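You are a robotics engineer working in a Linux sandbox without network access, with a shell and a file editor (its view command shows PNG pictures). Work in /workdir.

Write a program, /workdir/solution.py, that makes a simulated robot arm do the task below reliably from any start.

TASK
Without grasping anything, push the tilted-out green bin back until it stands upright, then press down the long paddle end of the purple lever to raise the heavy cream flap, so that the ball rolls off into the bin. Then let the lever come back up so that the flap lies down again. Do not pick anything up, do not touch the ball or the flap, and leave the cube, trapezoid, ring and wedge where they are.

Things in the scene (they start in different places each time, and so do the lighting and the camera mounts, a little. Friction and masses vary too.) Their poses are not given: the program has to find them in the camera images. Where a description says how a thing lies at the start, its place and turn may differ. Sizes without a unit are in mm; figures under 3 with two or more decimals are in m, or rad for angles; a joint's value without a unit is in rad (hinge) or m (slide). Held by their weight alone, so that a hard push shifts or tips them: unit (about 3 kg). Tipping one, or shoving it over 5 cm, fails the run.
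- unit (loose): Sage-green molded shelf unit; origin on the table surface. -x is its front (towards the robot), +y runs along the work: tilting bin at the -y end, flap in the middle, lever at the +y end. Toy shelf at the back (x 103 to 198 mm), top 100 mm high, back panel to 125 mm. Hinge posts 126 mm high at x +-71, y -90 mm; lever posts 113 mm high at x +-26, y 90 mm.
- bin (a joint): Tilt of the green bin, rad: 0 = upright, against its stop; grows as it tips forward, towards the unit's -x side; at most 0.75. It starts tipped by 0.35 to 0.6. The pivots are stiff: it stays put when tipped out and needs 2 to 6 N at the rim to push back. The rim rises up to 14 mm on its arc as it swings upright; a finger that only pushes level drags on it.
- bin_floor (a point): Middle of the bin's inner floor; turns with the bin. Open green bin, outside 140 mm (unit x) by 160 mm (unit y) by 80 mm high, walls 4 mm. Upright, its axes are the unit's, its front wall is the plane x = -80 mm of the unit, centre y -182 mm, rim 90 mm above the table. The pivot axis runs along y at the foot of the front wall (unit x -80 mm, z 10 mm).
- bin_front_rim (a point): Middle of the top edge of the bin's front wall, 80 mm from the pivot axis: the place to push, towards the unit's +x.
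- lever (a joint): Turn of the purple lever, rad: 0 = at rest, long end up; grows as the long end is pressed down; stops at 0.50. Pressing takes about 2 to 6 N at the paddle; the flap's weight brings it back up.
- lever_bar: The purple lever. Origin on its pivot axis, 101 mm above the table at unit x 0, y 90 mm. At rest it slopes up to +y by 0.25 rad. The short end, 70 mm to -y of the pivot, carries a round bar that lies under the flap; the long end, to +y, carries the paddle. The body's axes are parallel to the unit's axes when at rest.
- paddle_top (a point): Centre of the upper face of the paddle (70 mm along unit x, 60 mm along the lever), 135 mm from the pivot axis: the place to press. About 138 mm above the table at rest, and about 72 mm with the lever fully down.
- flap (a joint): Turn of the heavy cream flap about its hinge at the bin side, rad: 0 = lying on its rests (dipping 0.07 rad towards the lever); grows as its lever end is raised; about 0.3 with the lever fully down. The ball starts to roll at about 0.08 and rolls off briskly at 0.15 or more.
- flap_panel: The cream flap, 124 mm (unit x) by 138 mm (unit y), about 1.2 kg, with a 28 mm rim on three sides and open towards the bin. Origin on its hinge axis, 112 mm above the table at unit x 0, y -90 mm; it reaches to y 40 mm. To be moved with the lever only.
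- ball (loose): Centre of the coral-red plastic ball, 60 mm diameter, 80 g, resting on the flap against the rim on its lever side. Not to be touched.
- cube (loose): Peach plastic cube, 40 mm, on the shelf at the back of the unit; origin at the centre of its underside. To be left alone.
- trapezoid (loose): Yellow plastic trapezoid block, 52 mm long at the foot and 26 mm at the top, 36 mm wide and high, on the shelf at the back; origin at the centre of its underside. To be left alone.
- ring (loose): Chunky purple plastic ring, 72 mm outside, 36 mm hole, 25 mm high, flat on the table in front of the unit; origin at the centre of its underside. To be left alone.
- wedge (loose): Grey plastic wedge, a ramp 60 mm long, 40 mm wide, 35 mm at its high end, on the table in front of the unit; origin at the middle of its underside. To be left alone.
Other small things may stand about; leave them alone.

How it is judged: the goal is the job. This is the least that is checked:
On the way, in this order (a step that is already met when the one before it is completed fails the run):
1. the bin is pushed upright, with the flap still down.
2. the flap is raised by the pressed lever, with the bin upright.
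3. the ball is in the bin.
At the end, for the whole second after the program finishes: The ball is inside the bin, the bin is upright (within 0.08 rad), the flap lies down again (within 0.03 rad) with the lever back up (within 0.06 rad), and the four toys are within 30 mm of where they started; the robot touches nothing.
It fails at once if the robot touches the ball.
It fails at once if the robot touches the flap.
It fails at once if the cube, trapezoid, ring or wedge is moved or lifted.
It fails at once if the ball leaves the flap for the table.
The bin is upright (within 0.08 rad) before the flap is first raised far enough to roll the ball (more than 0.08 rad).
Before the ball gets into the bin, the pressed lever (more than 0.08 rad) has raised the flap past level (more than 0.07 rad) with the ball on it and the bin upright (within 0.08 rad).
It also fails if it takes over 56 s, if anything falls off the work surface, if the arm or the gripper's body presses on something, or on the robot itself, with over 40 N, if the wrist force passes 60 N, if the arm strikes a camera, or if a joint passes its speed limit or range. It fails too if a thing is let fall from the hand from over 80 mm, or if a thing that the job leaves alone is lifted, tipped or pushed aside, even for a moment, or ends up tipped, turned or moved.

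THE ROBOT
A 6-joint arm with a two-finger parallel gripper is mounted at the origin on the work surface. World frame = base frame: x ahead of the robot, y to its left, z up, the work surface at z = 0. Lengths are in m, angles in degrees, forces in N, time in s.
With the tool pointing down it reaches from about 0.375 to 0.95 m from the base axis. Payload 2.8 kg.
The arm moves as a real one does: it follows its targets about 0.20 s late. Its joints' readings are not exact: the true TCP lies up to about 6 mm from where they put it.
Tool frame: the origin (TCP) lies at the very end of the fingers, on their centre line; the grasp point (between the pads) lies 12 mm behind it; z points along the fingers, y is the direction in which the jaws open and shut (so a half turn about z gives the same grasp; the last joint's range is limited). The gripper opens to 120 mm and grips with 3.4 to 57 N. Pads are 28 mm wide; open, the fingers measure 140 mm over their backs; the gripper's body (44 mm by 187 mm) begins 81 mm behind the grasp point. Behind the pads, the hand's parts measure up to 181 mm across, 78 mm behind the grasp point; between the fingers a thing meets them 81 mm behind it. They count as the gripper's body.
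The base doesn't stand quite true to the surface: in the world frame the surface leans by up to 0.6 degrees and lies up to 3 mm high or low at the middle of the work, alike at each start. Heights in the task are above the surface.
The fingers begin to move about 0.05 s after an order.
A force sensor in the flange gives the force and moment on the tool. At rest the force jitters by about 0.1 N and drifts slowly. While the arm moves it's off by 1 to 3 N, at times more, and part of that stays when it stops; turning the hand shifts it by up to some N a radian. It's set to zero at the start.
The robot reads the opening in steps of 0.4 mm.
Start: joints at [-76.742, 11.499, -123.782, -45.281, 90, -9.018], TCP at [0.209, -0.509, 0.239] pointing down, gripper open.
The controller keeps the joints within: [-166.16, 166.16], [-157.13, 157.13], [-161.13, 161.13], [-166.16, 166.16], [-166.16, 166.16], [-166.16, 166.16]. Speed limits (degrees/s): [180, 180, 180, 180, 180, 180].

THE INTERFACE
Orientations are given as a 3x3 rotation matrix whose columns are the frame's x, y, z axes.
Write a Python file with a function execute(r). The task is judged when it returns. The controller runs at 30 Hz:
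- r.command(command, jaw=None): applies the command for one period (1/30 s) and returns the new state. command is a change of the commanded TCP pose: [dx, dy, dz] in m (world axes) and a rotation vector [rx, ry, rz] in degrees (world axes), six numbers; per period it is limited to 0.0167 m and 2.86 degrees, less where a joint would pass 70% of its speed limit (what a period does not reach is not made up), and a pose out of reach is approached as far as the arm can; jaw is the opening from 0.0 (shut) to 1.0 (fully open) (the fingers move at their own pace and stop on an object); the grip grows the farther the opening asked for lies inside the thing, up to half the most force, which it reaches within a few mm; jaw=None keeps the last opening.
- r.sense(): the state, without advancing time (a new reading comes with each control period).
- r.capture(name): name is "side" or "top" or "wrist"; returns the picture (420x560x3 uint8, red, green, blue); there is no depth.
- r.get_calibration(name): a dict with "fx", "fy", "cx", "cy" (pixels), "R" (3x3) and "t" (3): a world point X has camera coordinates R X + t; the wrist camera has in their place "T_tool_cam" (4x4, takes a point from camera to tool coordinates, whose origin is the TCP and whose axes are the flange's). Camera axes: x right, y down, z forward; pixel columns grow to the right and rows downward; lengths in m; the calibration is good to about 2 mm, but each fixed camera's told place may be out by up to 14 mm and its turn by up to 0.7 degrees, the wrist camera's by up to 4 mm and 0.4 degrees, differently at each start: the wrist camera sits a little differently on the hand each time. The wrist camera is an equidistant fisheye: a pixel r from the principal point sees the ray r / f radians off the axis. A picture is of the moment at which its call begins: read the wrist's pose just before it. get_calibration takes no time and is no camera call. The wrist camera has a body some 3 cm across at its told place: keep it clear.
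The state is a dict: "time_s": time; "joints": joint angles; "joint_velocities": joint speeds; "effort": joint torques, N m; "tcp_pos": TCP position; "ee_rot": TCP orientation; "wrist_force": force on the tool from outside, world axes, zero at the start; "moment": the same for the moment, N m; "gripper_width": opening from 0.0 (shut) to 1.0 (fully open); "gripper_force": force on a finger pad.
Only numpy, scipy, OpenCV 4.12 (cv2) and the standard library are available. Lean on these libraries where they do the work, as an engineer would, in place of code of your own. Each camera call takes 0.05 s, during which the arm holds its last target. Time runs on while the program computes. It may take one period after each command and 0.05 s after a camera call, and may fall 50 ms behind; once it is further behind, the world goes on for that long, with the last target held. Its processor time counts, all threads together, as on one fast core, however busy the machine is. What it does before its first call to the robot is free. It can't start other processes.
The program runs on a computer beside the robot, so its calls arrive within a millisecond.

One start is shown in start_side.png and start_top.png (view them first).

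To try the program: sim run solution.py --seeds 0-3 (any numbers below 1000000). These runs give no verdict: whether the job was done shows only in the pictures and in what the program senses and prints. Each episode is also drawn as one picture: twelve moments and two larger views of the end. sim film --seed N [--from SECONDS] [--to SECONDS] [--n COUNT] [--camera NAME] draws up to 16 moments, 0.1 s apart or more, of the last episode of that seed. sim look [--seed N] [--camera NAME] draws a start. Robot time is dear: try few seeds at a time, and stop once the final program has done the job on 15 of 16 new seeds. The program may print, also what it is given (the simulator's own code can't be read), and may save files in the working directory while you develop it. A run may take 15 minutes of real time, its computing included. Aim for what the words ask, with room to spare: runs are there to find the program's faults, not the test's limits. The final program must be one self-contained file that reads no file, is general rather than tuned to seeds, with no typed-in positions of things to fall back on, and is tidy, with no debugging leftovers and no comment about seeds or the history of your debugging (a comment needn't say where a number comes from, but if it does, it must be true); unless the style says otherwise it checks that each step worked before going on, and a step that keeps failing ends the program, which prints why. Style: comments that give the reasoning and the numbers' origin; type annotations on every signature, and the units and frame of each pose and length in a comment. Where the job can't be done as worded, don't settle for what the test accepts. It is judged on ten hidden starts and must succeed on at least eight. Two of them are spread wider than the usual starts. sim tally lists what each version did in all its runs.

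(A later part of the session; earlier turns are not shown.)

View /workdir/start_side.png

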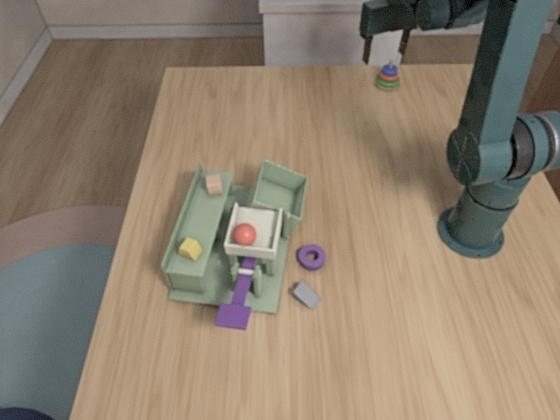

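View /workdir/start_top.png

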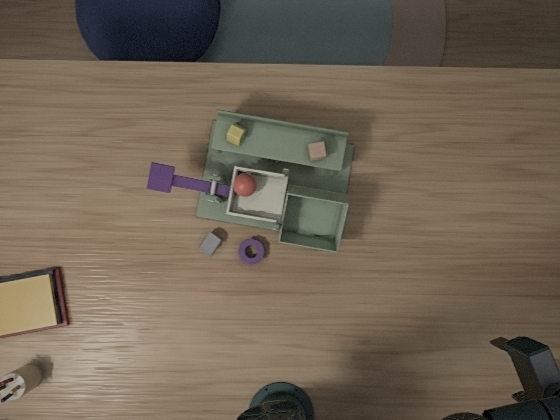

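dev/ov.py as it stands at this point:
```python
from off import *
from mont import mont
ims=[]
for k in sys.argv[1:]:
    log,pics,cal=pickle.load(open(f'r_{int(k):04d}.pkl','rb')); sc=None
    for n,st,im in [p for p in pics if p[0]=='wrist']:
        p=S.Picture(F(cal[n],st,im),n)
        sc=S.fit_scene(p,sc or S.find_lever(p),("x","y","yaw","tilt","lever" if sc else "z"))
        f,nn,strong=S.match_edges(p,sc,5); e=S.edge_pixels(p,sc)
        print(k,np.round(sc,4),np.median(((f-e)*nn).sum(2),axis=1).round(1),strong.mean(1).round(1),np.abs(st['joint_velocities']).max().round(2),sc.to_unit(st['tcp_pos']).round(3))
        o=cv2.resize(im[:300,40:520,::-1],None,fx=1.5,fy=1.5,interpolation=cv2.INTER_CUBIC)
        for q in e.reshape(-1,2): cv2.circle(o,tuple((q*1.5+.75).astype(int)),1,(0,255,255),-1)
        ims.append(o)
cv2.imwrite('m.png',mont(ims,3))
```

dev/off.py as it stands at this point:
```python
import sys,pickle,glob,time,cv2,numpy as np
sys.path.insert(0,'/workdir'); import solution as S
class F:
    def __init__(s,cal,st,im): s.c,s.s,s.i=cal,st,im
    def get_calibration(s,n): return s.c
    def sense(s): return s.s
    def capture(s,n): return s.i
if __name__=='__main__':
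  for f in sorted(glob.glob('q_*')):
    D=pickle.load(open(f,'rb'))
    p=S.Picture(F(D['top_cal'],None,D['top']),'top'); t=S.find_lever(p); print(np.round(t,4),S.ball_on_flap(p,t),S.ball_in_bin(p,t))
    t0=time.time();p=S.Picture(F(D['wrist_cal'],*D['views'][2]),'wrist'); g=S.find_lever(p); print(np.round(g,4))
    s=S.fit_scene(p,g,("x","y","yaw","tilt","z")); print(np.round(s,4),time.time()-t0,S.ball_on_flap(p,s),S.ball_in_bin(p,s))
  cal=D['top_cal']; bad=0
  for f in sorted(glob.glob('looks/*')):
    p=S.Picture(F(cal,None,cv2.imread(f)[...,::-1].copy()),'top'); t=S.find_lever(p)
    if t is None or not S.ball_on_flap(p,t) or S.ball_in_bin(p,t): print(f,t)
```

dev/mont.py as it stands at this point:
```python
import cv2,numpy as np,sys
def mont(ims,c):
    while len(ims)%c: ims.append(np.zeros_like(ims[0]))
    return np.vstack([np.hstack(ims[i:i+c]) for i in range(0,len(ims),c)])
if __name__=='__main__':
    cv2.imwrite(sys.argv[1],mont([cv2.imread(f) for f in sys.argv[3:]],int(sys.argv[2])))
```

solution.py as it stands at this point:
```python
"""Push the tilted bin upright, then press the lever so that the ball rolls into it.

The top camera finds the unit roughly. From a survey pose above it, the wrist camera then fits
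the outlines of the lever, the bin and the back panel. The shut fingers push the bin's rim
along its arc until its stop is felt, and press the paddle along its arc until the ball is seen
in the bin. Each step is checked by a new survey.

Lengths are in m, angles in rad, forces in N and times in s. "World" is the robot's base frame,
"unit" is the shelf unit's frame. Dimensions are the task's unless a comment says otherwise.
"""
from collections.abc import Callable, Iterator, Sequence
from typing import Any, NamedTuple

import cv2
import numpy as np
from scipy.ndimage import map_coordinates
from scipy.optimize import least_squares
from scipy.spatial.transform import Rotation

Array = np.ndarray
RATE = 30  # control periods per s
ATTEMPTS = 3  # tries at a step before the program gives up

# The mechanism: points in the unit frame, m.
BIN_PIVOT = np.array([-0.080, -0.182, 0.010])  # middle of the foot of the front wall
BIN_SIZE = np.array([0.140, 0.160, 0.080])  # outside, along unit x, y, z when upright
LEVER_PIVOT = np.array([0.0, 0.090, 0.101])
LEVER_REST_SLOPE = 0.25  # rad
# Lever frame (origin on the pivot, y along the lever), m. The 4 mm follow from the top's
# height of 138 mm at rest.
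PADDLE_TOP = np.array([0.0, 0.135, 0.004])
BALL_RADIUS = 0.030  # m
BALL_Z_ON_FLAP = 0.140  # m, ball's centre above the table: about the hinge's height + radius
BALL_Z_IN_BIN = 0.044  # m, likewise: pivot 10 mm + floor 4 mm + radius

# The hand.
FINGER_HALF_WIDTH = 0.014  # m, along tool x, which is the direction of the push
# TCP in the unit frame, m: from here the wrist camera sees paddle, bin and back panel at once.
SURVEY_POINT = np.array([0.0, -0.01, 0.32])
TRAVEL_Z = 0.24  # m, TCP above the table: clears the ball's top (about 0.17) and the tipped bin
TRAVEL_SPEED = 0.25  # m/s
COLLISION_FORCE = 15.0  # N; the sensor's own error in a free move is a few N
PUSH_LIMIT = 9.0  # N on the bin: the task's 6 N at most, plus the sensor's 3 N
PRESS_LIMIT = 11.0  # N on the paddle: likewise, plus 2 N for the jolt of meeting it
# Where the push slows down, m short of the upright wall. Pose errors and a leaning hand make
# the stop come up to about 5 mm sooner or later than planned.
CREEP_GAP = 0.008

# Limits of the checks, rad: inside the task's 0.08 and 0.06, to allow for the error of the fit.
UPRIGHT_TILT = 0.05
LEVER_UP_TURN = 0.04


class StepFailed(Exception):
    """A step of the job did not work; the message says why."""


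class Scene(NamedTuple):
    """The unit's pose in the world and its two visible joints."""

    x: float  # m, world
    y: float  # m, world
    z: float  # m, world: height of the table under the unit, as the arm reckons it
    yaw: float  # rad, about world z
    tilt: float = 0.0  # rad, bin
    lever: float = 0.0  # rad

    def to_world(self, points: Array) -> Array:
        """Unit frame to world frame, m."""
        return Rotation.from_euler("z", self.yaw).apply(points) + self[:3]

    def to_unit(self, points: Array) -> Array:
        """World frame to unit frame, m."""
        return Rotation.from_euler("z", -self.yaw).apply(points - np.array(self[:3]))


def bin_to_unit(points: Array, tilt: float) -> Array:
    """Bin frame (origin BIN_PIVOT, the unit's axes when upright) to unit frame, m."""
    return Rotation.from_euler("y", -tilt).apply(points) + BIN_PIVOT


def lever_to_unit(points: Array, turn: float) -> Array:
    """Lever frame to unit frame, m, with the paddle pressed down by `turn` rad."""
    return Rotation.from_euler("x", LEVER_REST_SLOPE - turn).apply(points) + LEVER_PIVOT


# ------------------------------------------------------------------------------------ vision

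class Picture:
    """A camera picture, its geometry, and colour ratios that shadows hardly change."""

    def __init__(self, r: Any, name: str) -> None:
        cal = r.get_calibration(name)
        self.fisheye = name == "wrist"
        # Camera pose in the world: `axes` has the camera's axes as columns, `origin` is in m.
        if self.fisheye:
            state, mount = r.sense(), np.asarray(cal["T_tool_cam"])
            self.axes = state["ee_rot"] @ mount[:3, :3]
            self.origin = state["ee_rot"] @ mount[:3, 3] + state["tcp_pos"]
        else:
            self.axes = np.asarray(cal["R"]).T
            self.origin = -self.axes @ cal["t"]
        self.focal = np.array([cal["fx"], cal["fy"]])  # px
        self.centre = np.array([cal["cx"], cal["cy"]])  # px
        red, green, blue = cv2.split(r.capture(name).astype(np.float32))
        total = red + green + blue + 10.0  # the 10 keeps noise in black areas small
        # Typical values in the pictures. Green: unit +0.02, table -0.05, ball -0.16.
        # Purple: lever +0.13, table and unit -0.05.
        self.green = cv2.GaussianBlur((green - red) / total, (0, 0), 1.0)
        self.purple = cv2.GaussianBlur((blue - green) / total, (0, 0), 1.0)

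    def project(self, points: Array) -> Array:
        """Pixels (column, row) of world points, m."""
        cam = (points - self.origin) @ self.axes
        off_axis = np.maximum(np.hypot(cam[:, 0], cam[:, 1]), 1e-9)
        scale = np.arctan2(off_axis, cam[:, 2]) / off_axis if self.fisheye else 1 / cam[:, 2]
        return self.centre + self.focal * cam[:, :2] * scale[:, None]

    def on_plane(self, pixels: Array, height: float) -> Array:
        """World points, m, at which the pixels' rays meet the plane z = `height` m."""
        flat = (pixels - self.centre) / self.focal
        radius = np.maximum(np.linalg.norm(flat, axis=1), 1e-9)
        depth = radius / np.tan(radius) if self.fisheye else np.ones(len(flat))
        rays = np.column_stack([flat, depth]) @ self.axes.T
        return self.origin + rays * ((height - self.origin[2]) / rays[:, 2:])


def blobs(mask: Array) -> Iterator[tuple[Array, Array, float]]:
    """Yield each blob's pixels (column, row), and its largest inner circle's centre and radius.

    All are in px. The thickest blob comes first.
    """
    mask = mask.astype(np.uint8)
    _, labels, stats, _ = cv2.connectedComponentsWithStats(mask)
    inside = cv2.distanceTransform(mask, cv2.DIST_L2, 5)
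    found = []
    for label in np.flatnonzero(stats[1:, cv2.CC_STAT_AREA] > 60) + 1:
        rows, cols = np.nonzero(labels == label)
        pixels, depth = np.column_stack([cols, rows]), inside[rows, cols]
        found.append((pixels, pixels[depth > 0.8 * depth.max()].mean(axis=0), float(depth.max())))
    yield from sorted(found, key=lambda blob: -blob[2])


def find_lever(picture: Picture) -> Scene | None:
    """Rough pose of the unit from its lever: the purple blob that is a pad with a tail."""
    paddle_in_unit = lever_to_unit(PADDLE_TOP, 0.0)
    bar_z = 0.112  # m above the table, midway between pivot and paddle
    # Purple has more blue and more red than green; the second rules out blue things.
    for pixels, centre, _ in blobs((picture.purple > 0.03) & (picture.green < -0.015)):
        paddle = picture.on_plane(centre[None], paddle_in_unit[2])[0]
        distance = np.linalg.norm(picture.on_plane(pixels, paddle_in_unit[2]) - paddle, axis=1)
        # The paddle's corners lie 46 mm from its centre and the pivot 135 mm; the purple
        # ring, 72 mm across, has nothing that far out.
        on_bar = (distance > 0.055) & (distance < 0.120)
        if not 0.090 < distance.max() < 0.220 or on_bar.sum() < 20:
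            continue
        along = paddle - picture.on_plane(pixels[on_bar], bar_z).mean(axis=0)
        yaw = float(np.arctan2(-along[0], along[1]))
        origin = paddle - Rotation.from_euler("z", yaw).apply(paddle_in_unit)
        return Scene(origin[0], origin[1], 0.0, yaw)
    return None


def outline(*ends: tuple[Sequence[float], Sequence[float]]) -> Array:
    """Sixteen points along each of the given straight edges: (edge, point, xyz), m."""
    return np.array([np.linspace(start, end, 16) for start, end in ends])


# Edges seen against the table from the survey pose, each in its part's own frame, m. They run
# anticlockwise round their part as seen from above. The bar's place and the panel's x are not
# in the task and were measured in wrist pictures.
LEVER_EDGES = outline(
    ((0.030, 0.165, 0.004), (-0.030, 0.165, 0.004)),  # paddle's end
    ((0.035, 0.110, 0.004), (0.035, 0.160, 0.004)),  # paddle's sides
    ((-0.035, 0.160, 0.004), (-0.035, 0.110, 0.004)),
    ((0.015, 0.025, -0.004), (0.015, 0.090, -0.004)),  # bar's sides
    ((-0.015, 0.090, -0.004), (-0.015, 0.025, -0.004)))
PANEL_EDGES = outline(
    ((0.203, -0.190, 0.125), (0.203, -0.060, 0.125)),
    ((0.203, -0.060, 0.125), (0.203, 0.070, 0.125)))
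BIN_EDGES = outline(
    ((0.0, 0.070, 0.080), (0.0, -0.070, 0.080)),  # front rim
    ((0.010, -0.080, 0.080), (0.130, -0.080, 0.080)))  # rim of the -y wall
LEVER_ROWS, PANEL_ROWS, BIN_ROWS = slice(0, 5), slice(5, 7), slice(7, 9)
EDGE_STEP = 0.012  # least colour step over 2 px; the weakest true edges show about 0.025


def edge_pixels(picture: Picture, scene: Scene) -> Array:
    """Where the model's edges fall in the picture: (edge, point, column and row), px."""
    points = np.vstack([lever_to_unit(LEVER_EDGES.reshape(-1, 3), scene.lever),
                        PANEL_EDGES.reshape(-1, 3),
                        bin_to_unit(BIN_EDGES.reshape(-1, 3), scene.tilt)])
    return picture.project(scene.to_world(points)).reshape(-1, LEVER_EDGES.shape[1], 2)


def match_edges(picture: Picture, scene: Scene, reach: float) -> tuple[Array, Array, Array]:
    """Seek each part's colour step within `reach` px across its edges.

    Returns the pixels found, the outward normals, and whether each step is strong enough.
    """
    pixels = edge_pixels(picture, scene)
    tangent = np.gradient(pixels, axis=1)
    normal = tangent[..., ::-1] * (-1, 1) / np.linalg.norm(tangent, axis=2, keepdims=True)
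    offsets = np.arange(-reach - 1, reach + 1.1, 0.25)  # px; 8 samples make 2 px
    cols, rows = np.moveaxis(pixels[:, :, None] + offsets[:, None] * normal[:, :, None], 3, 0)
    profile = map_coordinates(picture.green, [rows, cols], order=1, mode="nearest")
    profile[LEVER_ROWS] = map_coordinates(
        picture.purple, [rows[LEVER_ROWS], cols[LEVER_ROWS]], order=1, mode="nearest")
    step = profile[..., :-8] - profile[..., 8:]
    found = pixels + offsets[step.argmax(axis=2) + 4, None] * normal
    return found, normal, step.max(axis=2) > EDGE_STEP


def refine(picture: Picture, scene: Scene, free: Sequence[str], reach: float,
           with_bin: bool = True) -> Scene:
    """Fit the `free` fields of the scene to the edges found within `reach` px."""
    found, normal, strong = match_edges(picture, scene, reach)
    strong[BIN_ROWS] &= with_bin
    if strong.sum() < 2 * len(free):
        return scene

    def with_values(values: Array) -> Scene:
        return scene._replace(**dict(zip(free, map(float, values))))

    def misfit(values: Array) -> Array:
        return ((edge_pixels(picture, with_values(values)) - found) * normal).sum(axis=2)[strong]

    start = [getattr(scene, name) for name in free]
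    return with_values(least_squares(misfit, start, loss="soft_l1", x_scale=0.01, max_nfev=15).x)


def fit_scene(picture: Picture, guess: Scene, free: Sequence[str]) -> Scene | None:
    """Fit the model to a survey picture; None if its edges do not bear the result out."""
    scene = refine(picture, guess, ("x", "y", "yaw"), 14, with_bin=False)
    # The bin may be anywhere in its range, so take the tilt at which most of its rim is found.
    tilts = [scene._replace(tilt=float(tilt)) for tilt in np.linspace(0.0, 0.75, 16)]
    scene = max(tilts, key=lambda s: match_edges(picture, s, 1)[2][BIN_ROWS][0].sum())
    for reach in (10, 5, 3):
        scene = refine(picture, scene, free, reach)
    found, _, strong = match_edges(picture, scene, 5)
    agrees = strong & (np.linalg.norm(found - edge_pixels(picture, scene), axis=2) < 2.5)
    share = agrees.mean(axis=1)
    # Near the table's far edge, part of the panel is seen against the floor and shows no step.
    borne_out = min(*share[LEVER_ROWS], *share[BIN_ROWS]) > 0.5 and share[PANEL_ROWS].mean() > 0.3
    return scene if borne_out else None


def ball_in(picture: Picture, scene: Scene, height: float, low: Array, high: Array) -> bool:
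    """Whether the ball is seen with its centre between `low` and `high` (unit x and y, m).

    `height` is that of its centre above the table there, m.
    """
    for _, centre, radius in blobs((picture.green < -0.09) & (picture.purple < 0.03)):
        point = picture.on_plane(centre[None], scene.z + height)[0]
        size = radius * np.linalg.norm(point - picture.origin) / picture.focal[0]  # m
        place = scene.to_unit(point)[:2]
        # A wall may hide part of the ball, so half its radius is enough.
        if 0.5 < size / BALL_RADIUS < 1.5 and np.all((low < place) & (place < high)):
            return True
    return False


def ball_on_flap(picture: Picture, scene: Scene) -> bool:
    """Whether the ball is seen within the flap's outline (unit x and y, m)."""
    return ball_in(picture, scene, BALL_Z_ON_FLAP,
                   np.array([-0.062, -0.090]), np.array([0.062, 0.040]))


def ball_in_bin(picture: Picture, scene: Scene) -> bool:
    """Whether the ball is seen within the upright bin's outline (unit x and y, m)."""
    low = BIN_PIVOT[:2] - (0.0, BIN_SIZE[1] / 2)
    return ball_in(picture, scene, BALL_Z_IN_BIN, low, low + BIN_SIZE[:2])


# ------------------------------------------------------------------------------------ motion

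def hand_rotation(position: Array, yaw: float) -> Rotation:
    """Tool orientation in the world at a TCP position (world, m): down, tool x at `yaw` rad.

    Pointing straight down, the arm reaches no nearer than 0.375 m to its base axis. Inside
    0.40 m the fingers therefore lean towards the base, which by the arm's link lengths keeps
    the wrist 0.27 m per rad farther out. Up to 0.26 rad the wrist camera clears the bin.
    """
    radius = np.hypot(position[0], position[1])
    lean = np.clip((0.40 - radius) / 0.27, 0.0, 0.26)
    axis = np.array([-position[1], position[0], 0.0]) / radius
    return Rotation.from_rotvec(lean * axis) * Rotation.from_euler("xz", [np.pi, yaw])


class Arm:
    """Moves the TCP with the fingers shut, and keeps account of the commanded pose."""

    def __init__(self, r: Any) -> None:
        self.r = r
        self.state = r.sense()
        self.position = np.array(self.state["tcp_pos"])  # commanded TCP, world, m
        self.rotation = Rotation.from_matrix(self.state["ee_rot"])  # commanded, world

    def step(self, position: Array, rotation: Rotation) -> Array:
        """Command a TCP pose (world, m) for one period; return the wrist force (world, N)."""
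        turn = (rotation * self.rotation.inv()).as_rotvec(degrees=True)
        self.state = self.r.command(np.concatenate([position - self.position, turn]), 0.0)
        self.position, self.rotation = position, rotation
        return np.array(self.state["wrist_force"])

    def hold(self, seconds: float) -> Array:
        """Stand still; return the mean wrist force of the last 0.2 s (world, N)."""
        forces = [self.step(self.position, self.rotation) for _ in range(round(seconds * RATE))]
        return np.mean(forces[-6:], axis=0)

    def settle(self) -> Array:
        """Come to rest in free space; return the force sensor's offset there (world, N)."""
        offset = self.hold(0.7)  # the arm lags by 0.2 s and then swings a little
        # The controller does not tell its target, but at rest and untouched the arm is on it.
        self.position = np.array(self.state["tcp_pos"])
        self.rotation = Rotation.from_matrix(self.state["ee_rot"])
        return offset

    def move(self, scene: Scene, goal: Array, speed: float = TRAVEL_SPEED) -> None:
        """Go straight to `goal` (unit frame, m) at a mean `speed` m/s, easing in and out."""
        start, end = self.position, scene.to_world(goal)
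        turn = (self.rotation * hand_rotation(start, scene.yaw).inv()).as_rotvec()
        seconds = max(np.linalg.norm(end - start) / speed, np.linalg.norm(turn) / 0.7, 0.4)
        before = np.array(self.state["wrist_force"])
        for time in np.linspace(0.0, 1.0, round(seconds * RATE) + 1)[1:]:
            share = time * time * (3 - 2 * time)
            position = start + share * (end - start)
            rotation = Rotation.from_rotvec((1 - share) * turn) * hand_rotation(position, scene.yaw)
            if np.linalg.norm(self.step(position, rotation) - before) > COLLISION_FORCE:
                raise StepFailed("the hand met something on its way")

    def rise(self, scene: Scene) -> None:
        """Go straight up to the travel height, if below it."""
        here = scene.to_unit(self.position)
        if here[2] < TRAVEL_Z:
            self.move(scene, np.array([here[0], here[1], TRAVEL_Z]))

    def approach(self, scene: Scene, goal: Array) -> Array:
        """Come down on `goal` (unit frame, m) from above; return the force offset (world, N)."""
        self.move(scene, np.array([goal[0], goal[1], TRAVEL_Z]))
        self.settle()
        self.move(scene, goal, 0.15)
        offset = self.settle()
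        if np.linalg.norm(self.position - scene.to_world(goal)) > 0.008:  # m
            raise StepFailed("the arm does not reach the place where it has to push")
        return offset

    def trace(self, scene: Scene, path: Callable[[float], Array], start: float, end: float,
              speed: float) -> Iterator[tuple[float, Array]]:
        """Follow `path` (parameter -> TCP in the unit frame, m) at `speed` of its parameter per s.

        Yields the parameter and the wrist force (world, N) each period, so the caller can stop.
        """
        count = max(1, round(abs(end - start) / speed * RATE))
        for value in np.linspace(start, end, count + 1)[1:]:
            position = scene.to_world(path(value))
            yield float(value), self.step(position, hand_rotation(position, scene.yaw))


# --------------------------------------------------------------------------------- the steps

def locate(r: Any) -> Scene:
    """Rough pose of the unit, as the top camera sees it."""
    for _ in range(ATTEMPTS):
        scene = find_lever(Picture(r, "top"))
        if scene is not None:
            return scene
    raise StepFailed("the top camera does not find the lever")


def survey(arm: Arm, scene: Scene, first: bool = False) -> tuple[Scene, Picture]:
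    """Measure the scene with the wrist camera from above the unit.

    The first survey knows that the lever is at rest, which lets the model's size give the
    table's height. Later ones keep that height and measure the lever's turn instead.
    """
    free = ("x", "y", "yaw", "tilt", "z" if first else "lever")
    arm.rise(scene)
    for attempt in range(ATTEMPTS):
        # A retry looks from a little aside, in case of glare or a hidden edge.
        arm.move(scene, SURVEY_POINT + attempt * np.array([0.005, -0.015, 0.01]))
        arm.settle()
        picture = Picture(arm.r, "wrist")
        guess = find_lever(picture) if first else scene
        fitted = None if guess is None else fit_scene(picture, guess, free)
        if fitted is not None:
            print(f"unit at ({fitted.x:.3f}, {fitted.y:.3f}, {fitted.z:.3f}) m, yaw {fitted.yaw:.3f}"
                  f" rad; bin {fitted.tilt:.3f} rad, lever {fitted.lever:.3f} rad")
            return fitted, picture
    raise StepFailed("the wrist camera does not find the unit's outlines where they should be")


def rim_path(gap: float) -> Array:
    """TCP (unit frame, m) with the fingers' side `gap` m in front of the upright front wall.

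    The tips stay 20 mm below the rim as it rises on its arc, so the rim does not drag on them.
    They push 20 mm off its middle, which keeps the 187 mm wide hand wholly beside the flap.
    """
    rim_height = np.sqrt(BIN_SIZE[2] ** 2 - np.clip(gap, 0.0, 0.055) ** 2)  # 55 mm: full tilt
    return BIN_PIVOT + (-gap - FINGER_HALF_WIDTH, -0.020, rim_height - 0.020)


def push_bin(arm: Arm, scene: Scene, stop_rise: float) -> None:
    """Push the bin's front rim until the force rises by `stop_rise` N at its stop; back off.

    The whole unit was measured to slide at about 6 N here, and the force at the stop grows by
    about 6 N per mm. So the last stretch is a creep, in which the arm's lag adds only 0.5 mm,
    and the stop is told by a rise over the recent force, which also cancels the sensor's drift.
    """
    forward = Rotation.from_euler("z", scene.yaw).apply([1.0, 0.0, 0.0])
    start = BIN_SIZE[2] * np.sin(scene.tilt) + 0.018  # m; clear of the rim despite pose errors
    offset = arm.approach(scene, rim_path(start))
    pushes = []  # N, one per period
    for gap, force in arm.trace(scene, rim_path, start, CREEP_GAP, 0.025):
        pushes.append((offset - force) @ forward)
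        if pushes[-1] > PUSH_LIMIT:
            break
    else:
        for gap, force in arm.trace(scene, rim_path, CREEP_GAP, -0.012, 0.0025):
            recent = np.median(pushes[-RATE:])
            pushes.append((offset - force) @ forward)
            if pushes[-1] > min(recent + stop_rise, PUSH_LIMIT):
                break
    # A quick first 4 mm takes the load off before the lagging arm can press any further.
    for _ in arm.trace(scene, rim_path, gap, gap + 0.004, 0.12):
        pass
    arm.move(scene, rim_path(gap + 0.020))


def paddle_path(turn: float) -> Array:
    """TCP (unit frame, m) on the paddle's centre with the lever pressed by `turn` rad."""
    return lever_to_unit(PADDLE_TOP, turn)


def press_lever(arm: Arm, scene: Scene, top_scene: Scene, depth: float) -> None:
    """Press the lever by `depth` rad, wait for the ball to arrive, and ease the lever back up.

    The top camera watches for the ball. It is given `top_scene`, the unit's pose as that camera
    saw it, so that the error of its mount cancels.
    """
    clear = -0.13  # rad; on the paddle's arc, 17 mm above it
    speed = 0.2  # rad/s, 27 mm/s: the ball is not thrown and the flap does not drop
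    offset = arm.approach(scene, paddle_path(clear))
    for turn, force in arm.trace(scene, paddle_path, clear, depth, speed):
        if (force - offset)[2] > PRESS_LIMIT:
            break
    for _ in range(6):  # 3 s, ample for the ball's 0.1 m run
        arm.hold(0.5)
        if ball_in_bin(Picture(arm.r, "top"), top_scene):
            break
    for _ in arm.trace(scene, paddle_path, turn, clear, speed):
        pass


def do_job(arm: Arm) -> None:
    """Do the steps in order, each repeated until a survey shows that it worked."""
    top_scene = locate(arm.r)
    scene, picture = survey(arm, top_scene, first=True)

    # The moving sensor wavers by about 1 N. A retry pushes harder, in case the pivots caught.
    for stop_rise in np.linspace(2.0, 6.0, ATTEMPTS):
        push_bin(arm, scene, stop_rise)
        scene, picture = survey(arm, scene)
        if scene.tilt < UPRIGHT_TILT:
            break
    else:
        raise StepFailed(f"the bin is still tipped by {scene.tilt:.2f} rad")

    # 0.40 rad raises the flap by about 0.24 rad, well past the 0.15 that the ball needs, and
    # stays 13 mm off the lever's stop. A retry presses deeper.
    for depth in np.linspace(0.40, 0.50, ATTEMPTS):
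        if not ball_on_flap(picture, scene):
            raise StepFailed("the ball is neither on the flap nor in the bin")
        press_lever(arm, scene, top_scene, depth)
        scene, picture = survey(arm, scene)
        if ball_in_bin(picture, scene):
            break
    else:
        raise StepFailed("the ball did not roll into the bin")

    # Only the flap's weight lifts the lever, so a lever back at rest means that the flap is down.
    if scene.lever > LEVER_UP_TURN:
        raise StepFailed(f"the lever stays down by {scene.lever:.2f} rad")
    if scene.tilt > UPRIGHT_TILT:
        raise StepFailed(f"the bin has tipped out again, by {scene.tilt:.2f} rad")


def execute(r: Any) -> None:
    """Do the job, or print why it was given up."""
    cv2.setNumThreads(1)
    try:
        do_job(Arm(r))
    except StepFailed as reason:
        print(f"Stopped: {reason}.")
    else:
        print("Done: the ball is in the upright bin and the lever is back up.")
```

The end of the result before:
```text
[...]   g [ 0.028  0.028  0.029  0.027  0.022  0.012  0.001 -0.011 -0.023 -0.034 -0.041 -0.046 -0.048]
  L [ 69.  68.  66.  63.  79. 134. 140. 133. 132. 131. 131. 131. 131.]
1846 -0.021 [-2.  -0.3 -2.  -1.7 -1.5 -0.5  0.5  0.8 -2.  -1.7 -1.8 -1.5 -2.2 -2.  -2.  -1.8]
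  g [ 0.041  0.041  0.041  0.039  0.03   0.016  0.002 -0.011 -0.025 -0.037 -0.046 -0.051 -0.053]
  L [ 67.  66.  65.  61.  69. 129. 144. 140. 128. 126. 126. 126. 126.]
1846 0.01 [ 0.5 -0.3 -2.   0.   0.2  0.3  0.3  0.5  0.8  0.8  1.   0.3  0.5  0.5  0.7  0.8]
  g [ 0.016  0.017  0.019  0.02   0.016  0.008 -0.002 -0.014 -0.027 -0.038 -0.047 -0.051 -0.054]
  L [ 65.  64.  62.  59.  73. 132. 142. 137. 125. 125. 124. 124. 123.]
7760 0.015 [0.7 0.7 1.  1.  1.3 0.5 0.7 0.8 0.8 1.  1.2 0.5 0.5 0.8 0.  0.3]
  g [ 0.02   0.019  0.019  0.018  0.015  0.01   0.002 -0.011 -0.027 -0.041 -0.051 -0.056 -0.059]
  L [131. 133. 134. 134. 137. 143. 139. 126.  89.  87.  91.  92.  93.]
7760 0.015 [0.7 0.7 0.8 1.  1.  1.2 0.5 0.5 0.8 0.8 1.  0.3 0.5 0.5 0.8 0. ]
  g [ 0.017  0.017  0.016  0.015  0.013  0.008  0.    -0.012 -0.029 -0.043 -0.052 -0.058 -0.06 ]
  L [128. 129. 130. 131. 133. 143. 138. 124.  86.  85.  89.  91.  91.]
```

```bash
cd /workdir; python3 - <<'E'
s=open('solution.py').read()
def rep(a,b):
    global s
    assert s.count(a)==1,a
    s=s.replace(a,b)
rep('''        self.green = cv2.GaussianBlur((green - red) / total, (0, 0), 1.0)
''','''        # Green is capped, or the deeper green of a shaded wall would make a second edge.
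        self.green = cv2.GaussianBlur(np.minimum((green - red) / total, 0.018), (0, 0), 1.0)
''')
rep('''            print(f"unit at ({fitted.x:.3f}, {fitted.y:.3f}, {fitted.z:.3f}) m, yaw {fitted.yaw:.3f}"
                  f" rad; bin {fitted.tilt:.3f} rad, lever {fitted.lever:.3f} rad")
''','''            print(f"Unit at ({fitted.x:.3f}, {fitted.y:.3f}) m, yaw {fitted.yaw:.3f} rad; "
                  f"bin at {fitted.tilt:.3f} rad, lever at {fitted.lever:.3f} rad.")
''')
open('solution.py','w').write(s)
E
cd dev; python3 ov.py 5664 1846 7760 783 6952 5327; python3 off.py | tail -4
```

```text
5664 [ 0.6457 -0.0223 -0.008   0.2396  0.3661  0.    ] [ 0.2 -0.3 -0.5 -0.3  0.   0.  -0.3 -0.2  0.3] [1. 1. 1. 1. 1. 1. 1. 1. 1.] 0.2 [ 0.005 -0.026  0.335]
5664 [ 0.6459 -0.0229 -0.008   0.2392  0.0069 -0.0032] [ 0.3 -0.1 -0.6 -0.2  0.   0.  -0.2 -0.1  0.2] [1. 1. 1. 1. 1. 1. 1. 1. 1.] 0.15 [ 0.   -0.01  0.32]
5664 [ 6.458e-01 -2.260e-02 -8.000e-03  2.397e-01  1.130e-02 -1.000e-04] [ 0.3 -0.2 -0.7 -0.3  0.   0.  -0.5 -0.1  0.3] [1. 1. 1. 1. 1. 1. 1. 1. 1.] 0.15 [-0.    -0.011  0.321]
1846 [ 0.6278 -0.0055 -0.0082 -0.1774  0.3696  0.    ] [ 0.  -0.1 -0.8 -0.4  0.   0.2 -0.2  0.   0.1] [1. 1. 1. 1. 1. 1. 1. 1. 1.] 0.2 [ 0.006 -0.03   0.335]
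1846 [ 0.6278 -0.0055 -0.0082 -0.1764  0.014   0.0051] [ 0.2 -0.2 -1.  -0.2  0.   0.  -0.3 -0.1  0.3] [1. 1. 1. 1. 1. 1. 1. 1. 1.] 0.24 [-0.   -0.01  0.32]
1846 [ 0.6278 -0.0057 -0.0082 -0.1765  0.0158  0.0047] [ 0.2 -0.3 -0.9 -0.2  0.   0.  -0.1 -0.1  0.3] [1. 1. 1. 1. 1. 1. 1. 1. 1.] 0.31 [-0.    -0.011  0.32 ]
7760 [ 0.473  -0.0269 -0.0086  0.2493  0.5964  0.    ] [ 0.   0.1 -0.4 -0.4  0.1  0.3 -0.2  0.   0. ] [1. 1. 1. 1. 1. 1. 1. 1. 1.] 0.19 [ 0.004 -0.001  0.335]
7760 [ 0.4736 -0.0281 -0.0086  0.2491  0.0151 -0.0124] [ 0.3  0.  -0.5 -0.4  0.1  0.2 -0.3  0.   0.3] [1. 1. 1. 1. 1. 1. 1. 1. 1.] 0.32 [-0.001 -0.009  0.319]
7760 [ 0.4737 -0.0287 -0.0086  0.249   0.0155 -0.0166] [ 0.3 -0.1 -0.7 -0.5  0.   0.1 -0.4 -0.1  0.5] [1. 1. 1. 1. 1. 1. 1. 1. 1.] 0.31 [-0.    -0.009  0.32 ]
783 [ 0.5809 -0.0554 -0.0075 -0.271   0.5207  0.    ] [ 0.1  0.  -0.5 -0.2  0.   0.1 -0.3 -0.2  0.2] [1. 1. 1. 1. 1. 1. 1. 1. 1.] 0.17 [ 0.017 -0.009  0.334]
783 [ 0.5808 -0.0561 -0.0075 -0.2705  0.0109 -0.0069] [ 0.3 -0.2 -0.6 -0.2  0.   0.  -0.3 -0.2  0.3] [1. 1. 1. 1. 1. 1. 1. 1. 1.] 0.5 [-0.    -0.01   0.319]
783 [ 0.5808 -0.0563 -0.0075 -0.2706  0.0113 -0.0077] [ 0.3 -0.1 -0.7 -0.2  0.   0.1 -0.3  0.   0.3] [1. 1. 1. 1. 1. 1. 1. 1. 1.] 0.26 [-0.    -0.01   0.319]
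6952 [ 0.5003  0.0296 -0.0087 -0.2696  0.4185  0.    ] [ 0.3 -0.2 -0.7 -0.3  0.   0.  -0.5 -0.2  0.3] [1. 1. 1. 1. 1. 1. 1. 1. 1.] 0.26 [0.004 0.005 0.335]
6952 [ 0.5002  0.0296 -0.0087 -0.2691  0.0195 -0.0029] [ 0.3 -0.3 -0.8 -0.2  0.   0.  -0.3 -0.1  0.4] [1. 1. 1. 1. 1. 1. 1. 1. 1.] 0.2 [-0.   -0.01  0.32]
6952 [ 0.5001  0.0295 -0.0087 -0.2694  0.0183 -0.0023] [ 0.4 -0.2 -0.8 -0.3  0.   0.2 -0.4 -0.1  0.4] [1. 1. 1. 1. 1. 1. 1. 1. 1.] 0.28 [-0.    -0.01   0.319]
5327 [ 0.4637 -0.0664 -0.0095 -0.0514  0.4578  0.    ] [ 0.2  0.  -0.5  0.   0.2  0.  -0.4 -0.1  0.3] [1. 1. 1. 1. 1. 1. 1. 1. 1.] 0.22 [ 0.009 -0.005  0.336]
5327 [ 0.4637 -0.0662 -0.0095 -0.0512  0.0115 -0.0018] [ 0.3 -0.2 -0.6 -0.1  0.   0.  -0.4  0.   0.3] [1. 1. 1. 1. 1. 1. 1. 1. 1.] 0.24 [-0.    -0.01   0.319]
5327 [ 4.637e-01 -6.630e-02 -9.500e-03 -5.120e-02  1.180e-02  2.000e-04] [ 0.2 -0.2 -0.6  0.   0.   0.  -0.5 -0.2  0.3] [1. 1. 1. 1. 1. 1. 1. 1. 1.] 0.18 [-0.001 -0.01   0.319]
[ 0.4731 -0.0271 -0.0083  0.2487  0.5942  0.    ] 0.027506589889526367 True False
[ 0.6221 -0.1092  0.     -0.0575  0.      0.    ] True False
[ 0.618  -0.1144  0.     -0.0812  0.      0.    ]
[ 0.6179 -0.1084 -0.0053 -0.0744  0.5506  0.    ] 0.025788545608520508 True False
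```

```bash
cd /workdir; sim run solution.py --seeds 5000-5005
```

```text
seed 5000: ran (30.28 s)
  peaks (forces smoothed over 0.04 s; joint_speed as a share of its limit): {'wrist_N': 6.08, 'joint_speed': 0.43}
  printed:
    Unit at (0.576, -0.053) m, yaw -0.279 rad; bin at 0.585 rad, lever at 0.000 rad.
    Unit at (0.576, -0.054) m, yaw -0.279 rad; bin at 0.007 rad, lever at -0.012 rad.
    Unit at (0.576, -0.054) m, yaw -0.279 rad; bin at 0.008 rad, lever at -0.014 rad.
    Done: the ball is in the upright bin and the lever is back up.
seed 5001: ran (30.52 s)
  peaks (forces smoothed over 0.04 s; joint_speed as a share of its limit): {'wrist_N': 6.63, 'joint_speed': 0.44}
  printed:
    Unit at (0.554, 0.126) m, yaw 0.039 rad; bin at 0.476 rad, lever at 0.000 rad.
    Unit at (0.554, 0.126) m, yaw 0.039 rad; bin at 0.016 rad, lever at 0.002 rad.
    Unit at (0.554, 0.126) m, yaw 0.039 rad; bin at 0.012 rad, lever at -0.002 rad.
    Done: the ball is in the upright bin and the lever is back up.
seed 5002: ran (29.28 s)
  peaks (forces smoothed over 0.04 s; joint_speed as a share of its limit): {'wrist_N': 6.21, 'joint_speed': 0.45}
  printed:
    Unit at (0.595, 0.066) m, yaw -0.191 rad; bin at 0.468 rad, lever at 0.000 rad.
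    Unit at (0.595, 0.066) m, yaw -0.189 rad; bin at 0.020 rad, lever at 0.002 rad.
    Unit at (0.596, 0.067) m, yaw -0.193 rad; bin at 0.025 rad, lever at 0.003 rad.
    Done: the ball is in the upright bin and the lever is back up.
seed 5003: ran (30.82 s)
  peaks (forces smoothed over 0.04 s; joint_speed as a share of its limit): {'wrist_N': 5.2, 'joint_speed': 0.37}
  printed:
    Unit at (0.575, -0.069) m, yaw -0.125 rad; bin at 0.499 rad, lever at 0.000 rad.
    Unit at (0.575, -0.069) m, yaw -0.124 rad; bin at 0.021 rad, lever at 0.003 rad.
    Unit at (0.575, -0.069) m, yaw -0.125 rad; bin at 0.021 rad, lever at -0.000 rad.
    Done: the ball is in the upright bin and the lever is back up.
seed 5004: ran (30.65 s)
  peaks (forces smoothed over 0.04 s; joint_speed as a share of its limit): {'wrist_N': 6.77, 'joint_speed': 0.35}
  printed:
    Unit at (0.600, 0.059) m, yaw 0.076 rad; bin at 0.497 rad, lever at 0.000 rad.
    Unit at (0.600, 0.058) m, yaw 0.076 rad; bin at 0.006 rad, lever at -0.006 rad.
    Unit at (0.600, 0.058) m, yaw 0.076 rad; bin at 0.007 rad, lever at -0.004 rad.
    Done: the ball is in the upright bin and the lever is back up.
seed 5005: ran (28.88 s)
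  peaks (forces smoothed over 0.04 s; joint_speed as a share of its limit): {'wrist_N': 6.79, 'joint_speed': 0.36}
  printed:
    Unit at (0.611, 0.076) m, yaw 0.042 rad; bin at 0.547 rad, lever at 0.000 rad.
    Unit at (0.611, 0.076) m, yaw 0.042 rad; bin at 0.025 rad, lever at -0.004 rad.
    Unit at (0.611, 0.075) m, yaw 0.042 rad; bin at 0.023 rad, lever at -0.004 rad.
    Done: the ball is in the upright bin and the lever is back up.
seed 5000 drawn, picture: /workdir/pics/film_17_5000.png
seed 5001 drawn, picture: /workdir/pics/film_17_5001.png
seed 5002 drawn, picture: /workdir/pics/film_17_5002.png
seed 5003 drawn, picture: /workdir/pics/film_17_5003.png
seed 5004 drawn, picture: /workdir/pics/film_17_5004.png
seed 5005 drawn, picture: /workdir/pics/film_17_5005.png
6 run
```

```bash
cd /workdir; sim run solution.py --seeds 5006-5015 | grep -v drawn; python3 - <<'E'
import cv2,glob,sys,numpy as np
sys.path.insert(0,'dev'); from mont import mont
ims=[]
for s in range(5000,5016):
    im=cv2.imread(glob.glob(f'pics/film_*_{s}.png')[0])
    a=cv2.resize(im[40:200,60:240],(225,200)); b=cv2.resize(im[490:650,960:1140],(225,200)); c=cv2.resize(im[720:960,100:470],(450,292))
    o=np.vstack([np.hstack([a,b]),c]); cv2.putText(o,str(s),(5,20),0,.7,(0,255,255),2); ims.append(o)
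cv2.imwrite('dev/m.png',mont(ims,4))
E
```

View /workdir/dev/m.png

```text
seed 5006: ran (31.62 s)
  peaks (forces smoothed over 0.04 s; joint_speed as a share of its limit): {'wrist_N': 5.89, 'joint_speed': 0.34}
  printed:
    Unit at (0.596, -0.032) m, yaw -0.038 rad; bin at 0.437 rad, lever at 0.000 rad.
    Unit at (0.597, -0.032) m, yaw -0.038 rad; bin at 0.006 rad, lever at -0.002 rad.
    Unit at (0.597, -0.032) m, yaw -0.038 rad; bin at 0.007 rad, lever at -0.001 rad.
    Done: the ball is in the upright bin and the lever is back up.
seed 5007: ran (30.18 s)
  peaks (forces smoothed over 0.04 s; joint_speed as a share of its limit): {'wrist_N': 7.61, 'joint_speed': 0.37}
  printed:
    Unit at (0.589, 0.035) m, yaw 0.030 rad; bin at 0.590 rad, lever at 0.000 rad.
    Unit at (0.589, 0.034) m, yaw 0.028 rad; bin at 0.010 rad, lever at -0.017 rad.
    Unit at (0.589, 0.034) m, yaw 0.028 rad; bin at 0.012 rad, lever at -0.012 rad.
    Done: the ball is in the upright bin and the lever is back up.
seed 5008: ran (29.65 s)
  peaks (forces smoothed over 0.04 s; joint_speed as a share of its limit): {'wrist_N': 7.08, 'joint_speed': 0.49}
  printed:
    Unit at (0.505, 0.073) m, yaw 0.091 rad; bin at 0.522 rad, lever at 0.000 rad.
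    Unit at (0.505, 0.073) m, yaw 0.090 rad; bin at 0.010 rad, lever at -0.003 rad.
    Unit at (0.505, 0.073) m, yaw 0.091 rad; bin at 0.018 rad, lever at 0.000 rad.
    Done: the ball is in the upright bin and the lever is back up.
seed 5009: ran (28.78 s)
  peaks (forces smoothed over 0.04 s; joint_speed as a share of its limit): {'wrist_N': 7.33, 'joint_speed': 0.46}
  printed:
    Unit at (0.510, -0.061) m, yaw -0.126 rad; bin at 0.488 rad, lever at 0.000 rad.
    Unit at (0.511, -0.061) m, yaw -0.125 rad; bin at 0.017 rad, lever at 0.002 rad.
    Unit at (0.511, -0.061) m, yaw -0.125 rad; bin at 0.017 rad, lever at 0.007 rad.
    Done: the ball is in the upright bin and the lever is back up.
seed 5010: ran (31.08 s)
  peaks (forces smoothed over 0.04 s; joint_speed as a share of its limit): {'wrist_N': 4.66, 'joint_speed': 0.48}
  printed:
    Unit at (0.455, -0.145) m, yaw -0.254 rad; bin at 0.506 rad, lever at 0.000 rad.
    Unit at (0.455, -0.146) m, yaw -0.255 rad; bin at 0.008 rad, lever at -0.013 rad.
    Unit at (0.455, -0.146) m, yaw -0.255 rad; bin at 0.008 rad, lever at -0.012 rad.
    Done: the ball is in the upright bin and the lever is back up.
seed 5011: ran (28.95 s)
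  peaks (forces smoothed over 0.04 s; joint_speed as a share of its limit): {'wrist_N': 6.7, 'joint_speed': 0.39}
  printed:
    Unit at (0.551, -0.109) m, yaw -0.177 rad; bin at 0.392 rad, lever at 0.000 rad.
    Unit at (0.551, -0.109) m, yaw -0.175 rad; bin at 0.014 rad, lever at 0.004 rad.
    Unit at (0.551, -0.109) m, yaw -0.176 rad; bin at 0.015 rad, lever at 0.002 rad.
    Done: the ball is in the upright bin and the lever is back up.
seed 5012: ran (30.95 s)
  peaks (forces smoothed over 0.04 s; joint_speed as a share of its limit): {'wrist_N': 5.34, 'joint_speed': 0.45}
  printed:
    Unit at (0.562, 0.111) m, yaw -0.033 rad; bin at 0.530 rad, lever at 0.000 rad.
    Unit at (0.562, 0.111) m, yaw -0.032 rad; bin at 0.017 rad, lever at -0.002 rad.
    Unit at (0.562, 0.111) m, yaw -0.033 rad; bin at 0.013 rad, lever at -0.002 rad.
    Done: the ball is in the upright bin and the lever is back up.
seed 5013: ran (30.82 s)
  peaks (forces smoothed over 0.04 s; joint_speed as a share of its limit): {'wrist_N': 5.53, 'joint_speed': 0.48}
  printed:
    Unit at (0.498, -0.071) m, yaw -0.168 rad; bin at 0.522 rad, lever at 0.000 rad.
    Unit at (0.498, -0.072) m, yaw -0.168 rad; bin at 0.011 rad, lever at -0.002 rad.
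    Unit at (0.498, -0.072) m, yaw -0.168 rad; bin at 0.012 rad, lever at -0.000 rad.
    Done: the ball is in the upright bin and the lever is back up.
seed 5014: ran (29.02 s)
  peaks (forces smoothed over 0.04 s; joint_speed as a share of its limit): {'wrist_N': 5.39, 'joint_speed': 0.34}
  printed:
    Unit at (0.576, -0.075) m, yaw 0.018 rad; bin at 0.531 rad, lever at 0.000 rad.
    Unit at (0.576, -0.076) m, yaw 0.017 rad; bin at 0.018 rad, lever at -0.013 rad.
    Unit at (0.576, -0.076) m, yaw 0.017 rad; bin at 0.021 rad, lever at -0.012 rad.
    Done: the ball is in the upright bin and the lever is back up.
seed 5015: ran (30.08 s)
  peaks (forces smoothed over 0.04 s; joint_speed as a share of its limit): {'wrist_N': 6.21, 'joint_speed': 0.37}
  printed:
    Unit at (0.558, -0.060) m, yaw -0.051 rad; bin at 0.511 rad, lever at 0.000 rad.
    Unit at (0.559, -0.060) m, yaw -0.049 rad; bin at 0.013 rad, lever at 0.003 rad.
    Unit at (0.559, -0.060) m, yaw -0.050 rad; bin at 0.016 rad, lever at 0.000 rad.
    Done: the ball is in the upright bin and the lever is back up.
10 run
```

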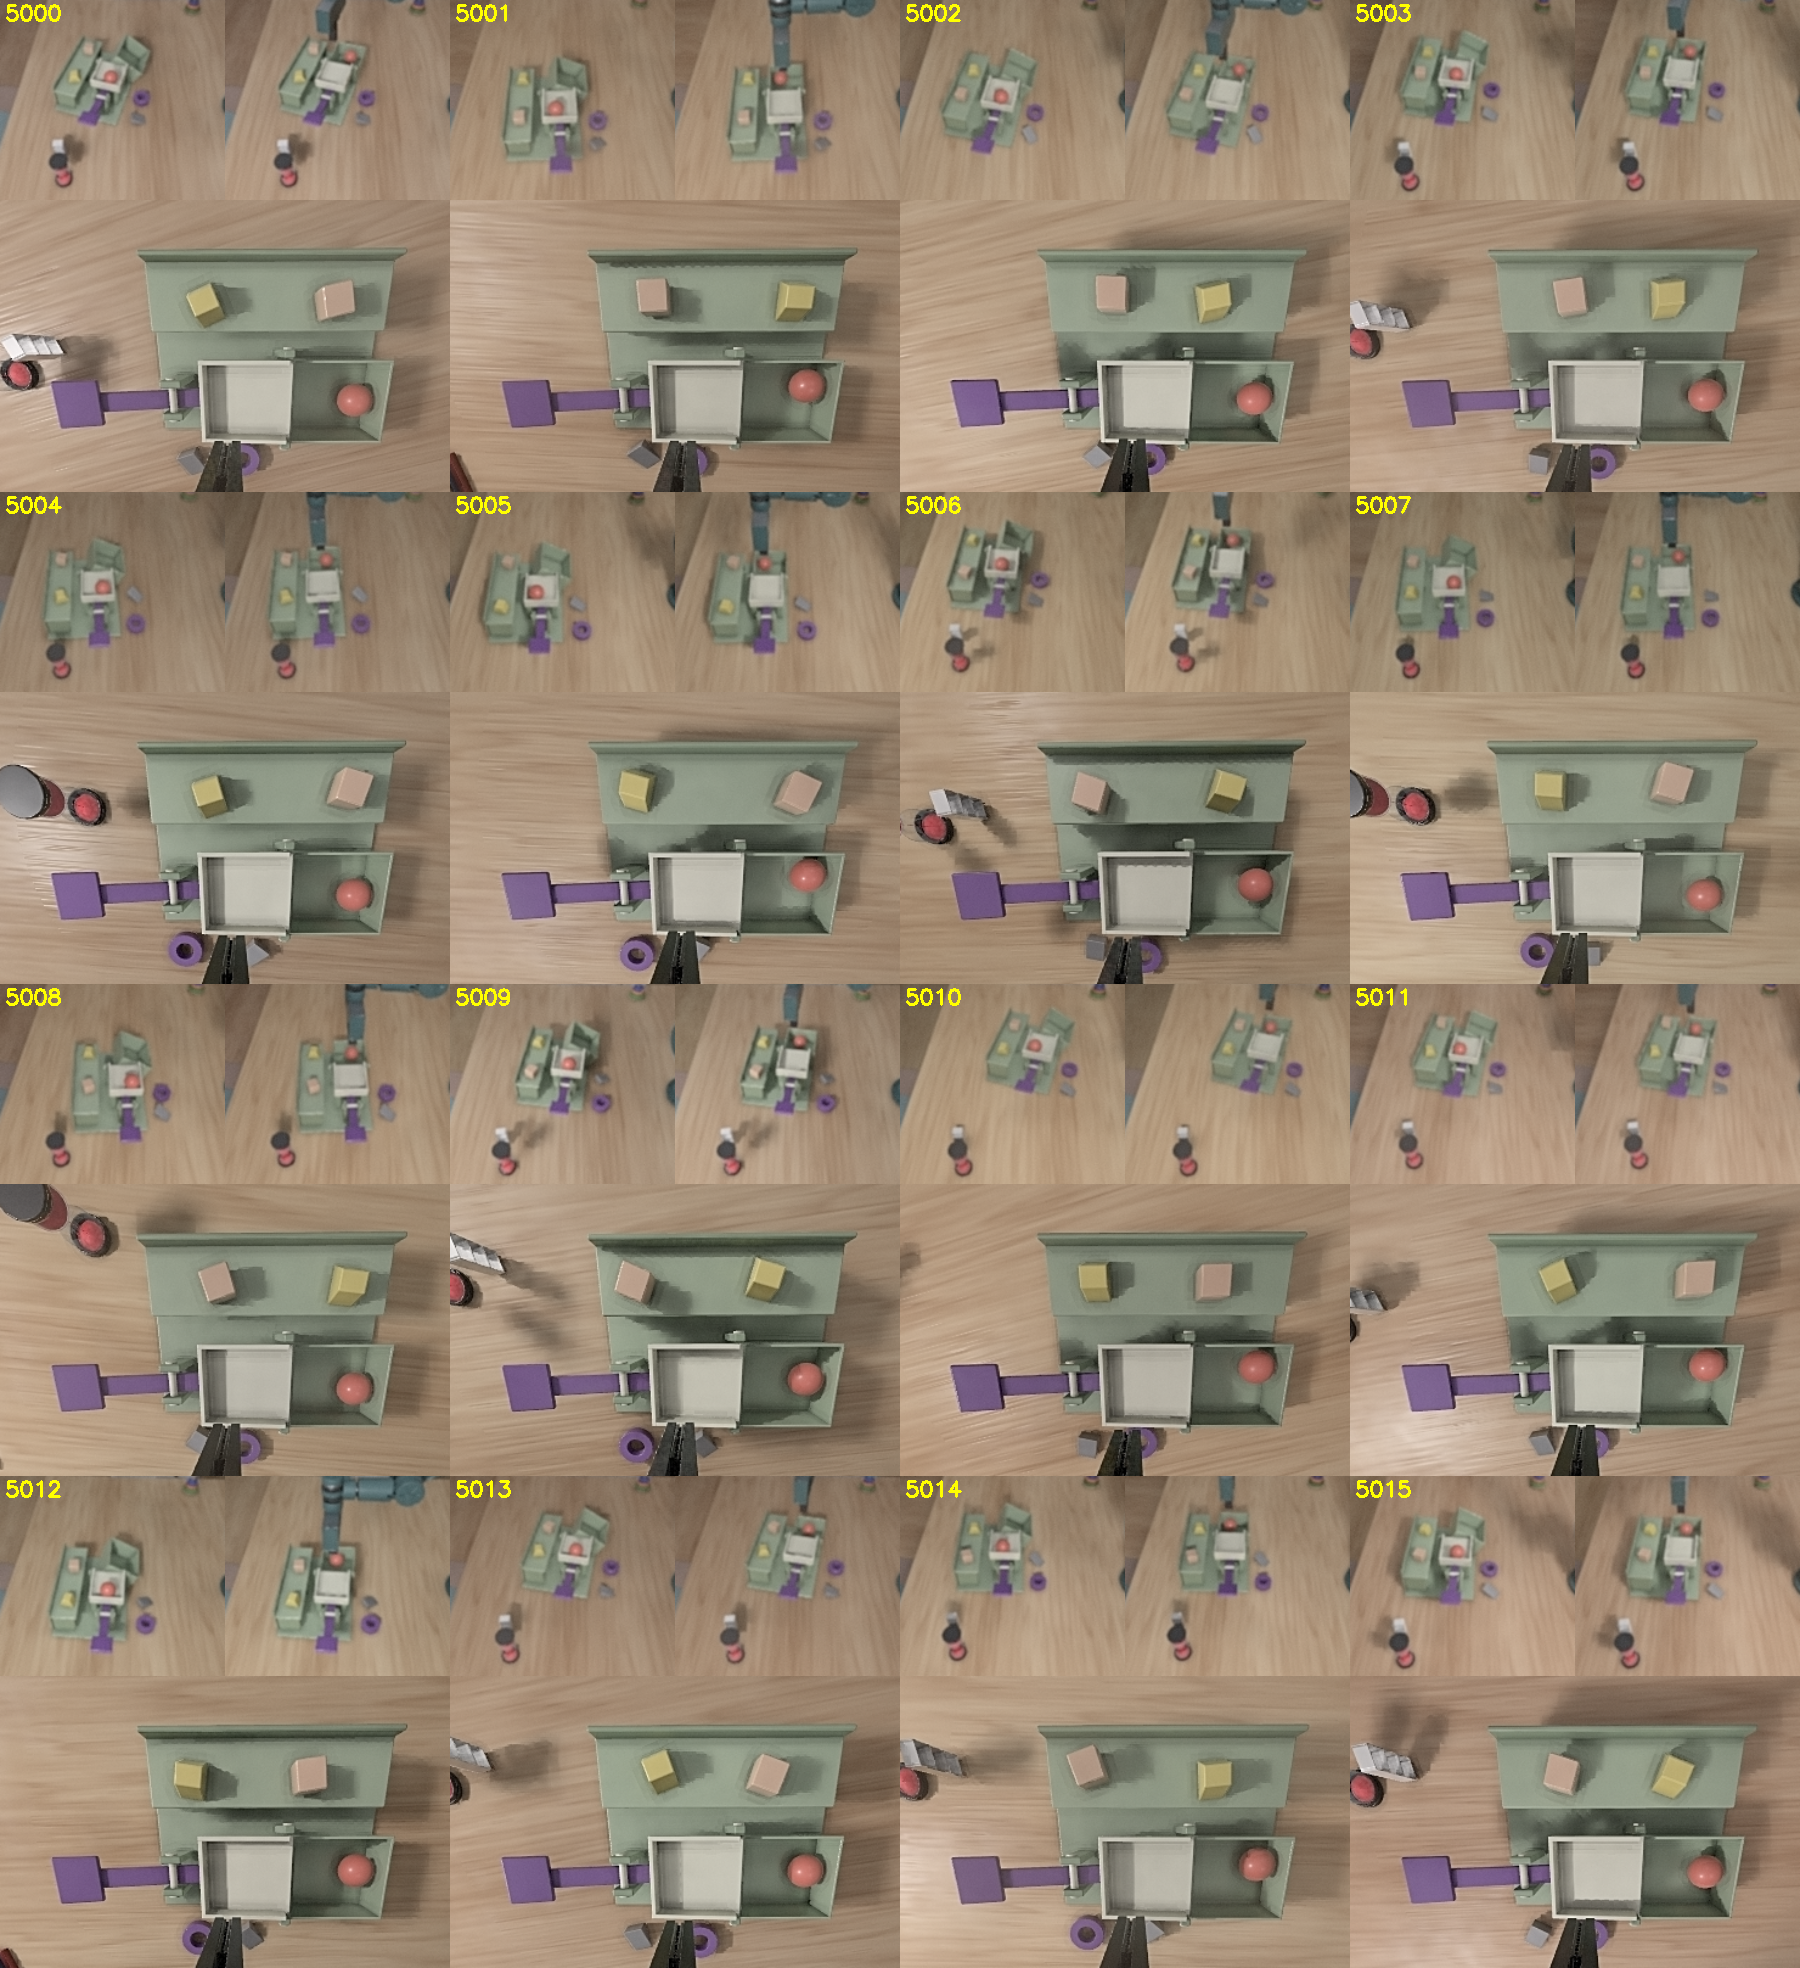

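```bash
cd /workdir; sim tally | cut -c1-200 | tail -30; grep -niE "seed|open\(|pickle|debug" solution.py; awk 'length>100' solution.py; wc -l solution.py
```

```text
version 1, dev/probe.py: 1 runs, on seeds 0; peak wrist force 1 N, highest fall 0 mm, largest shift of a thing to be left alone 0 mm
version 2, dev/probe2.py: 3 runs, on seeds 0-1,6; peak wrist force 2 N, highest fall 0 mm, largest shift of a thing to be left alone 0 mm
version 3, dev/rec.py: 2 runs, on seeds 0-1; peak wrist force 12 N, highest fall 63 mm, largest shift of a thing to be left alone 3 mm
version 4, dev/rec.py: 3 runs, on seeds 1,112,130; peak wrist force 7 N, highest fall 72 mm, largest shift of a thing to be left alone 0 mm
version 5, dev/rec.py: 2 runs, on seeds 138,157; peak wrist force 8 N, highest fall 60 mm, largest shift of a thing to be left alone 0 mm
version 6, solution.py as it stands: 16 runs, on seeds 5000-5015; peak wrist force 8 N, highest fall 78 mm, largest shift of a thing to be left alone 0 mm
497 solution.py
```

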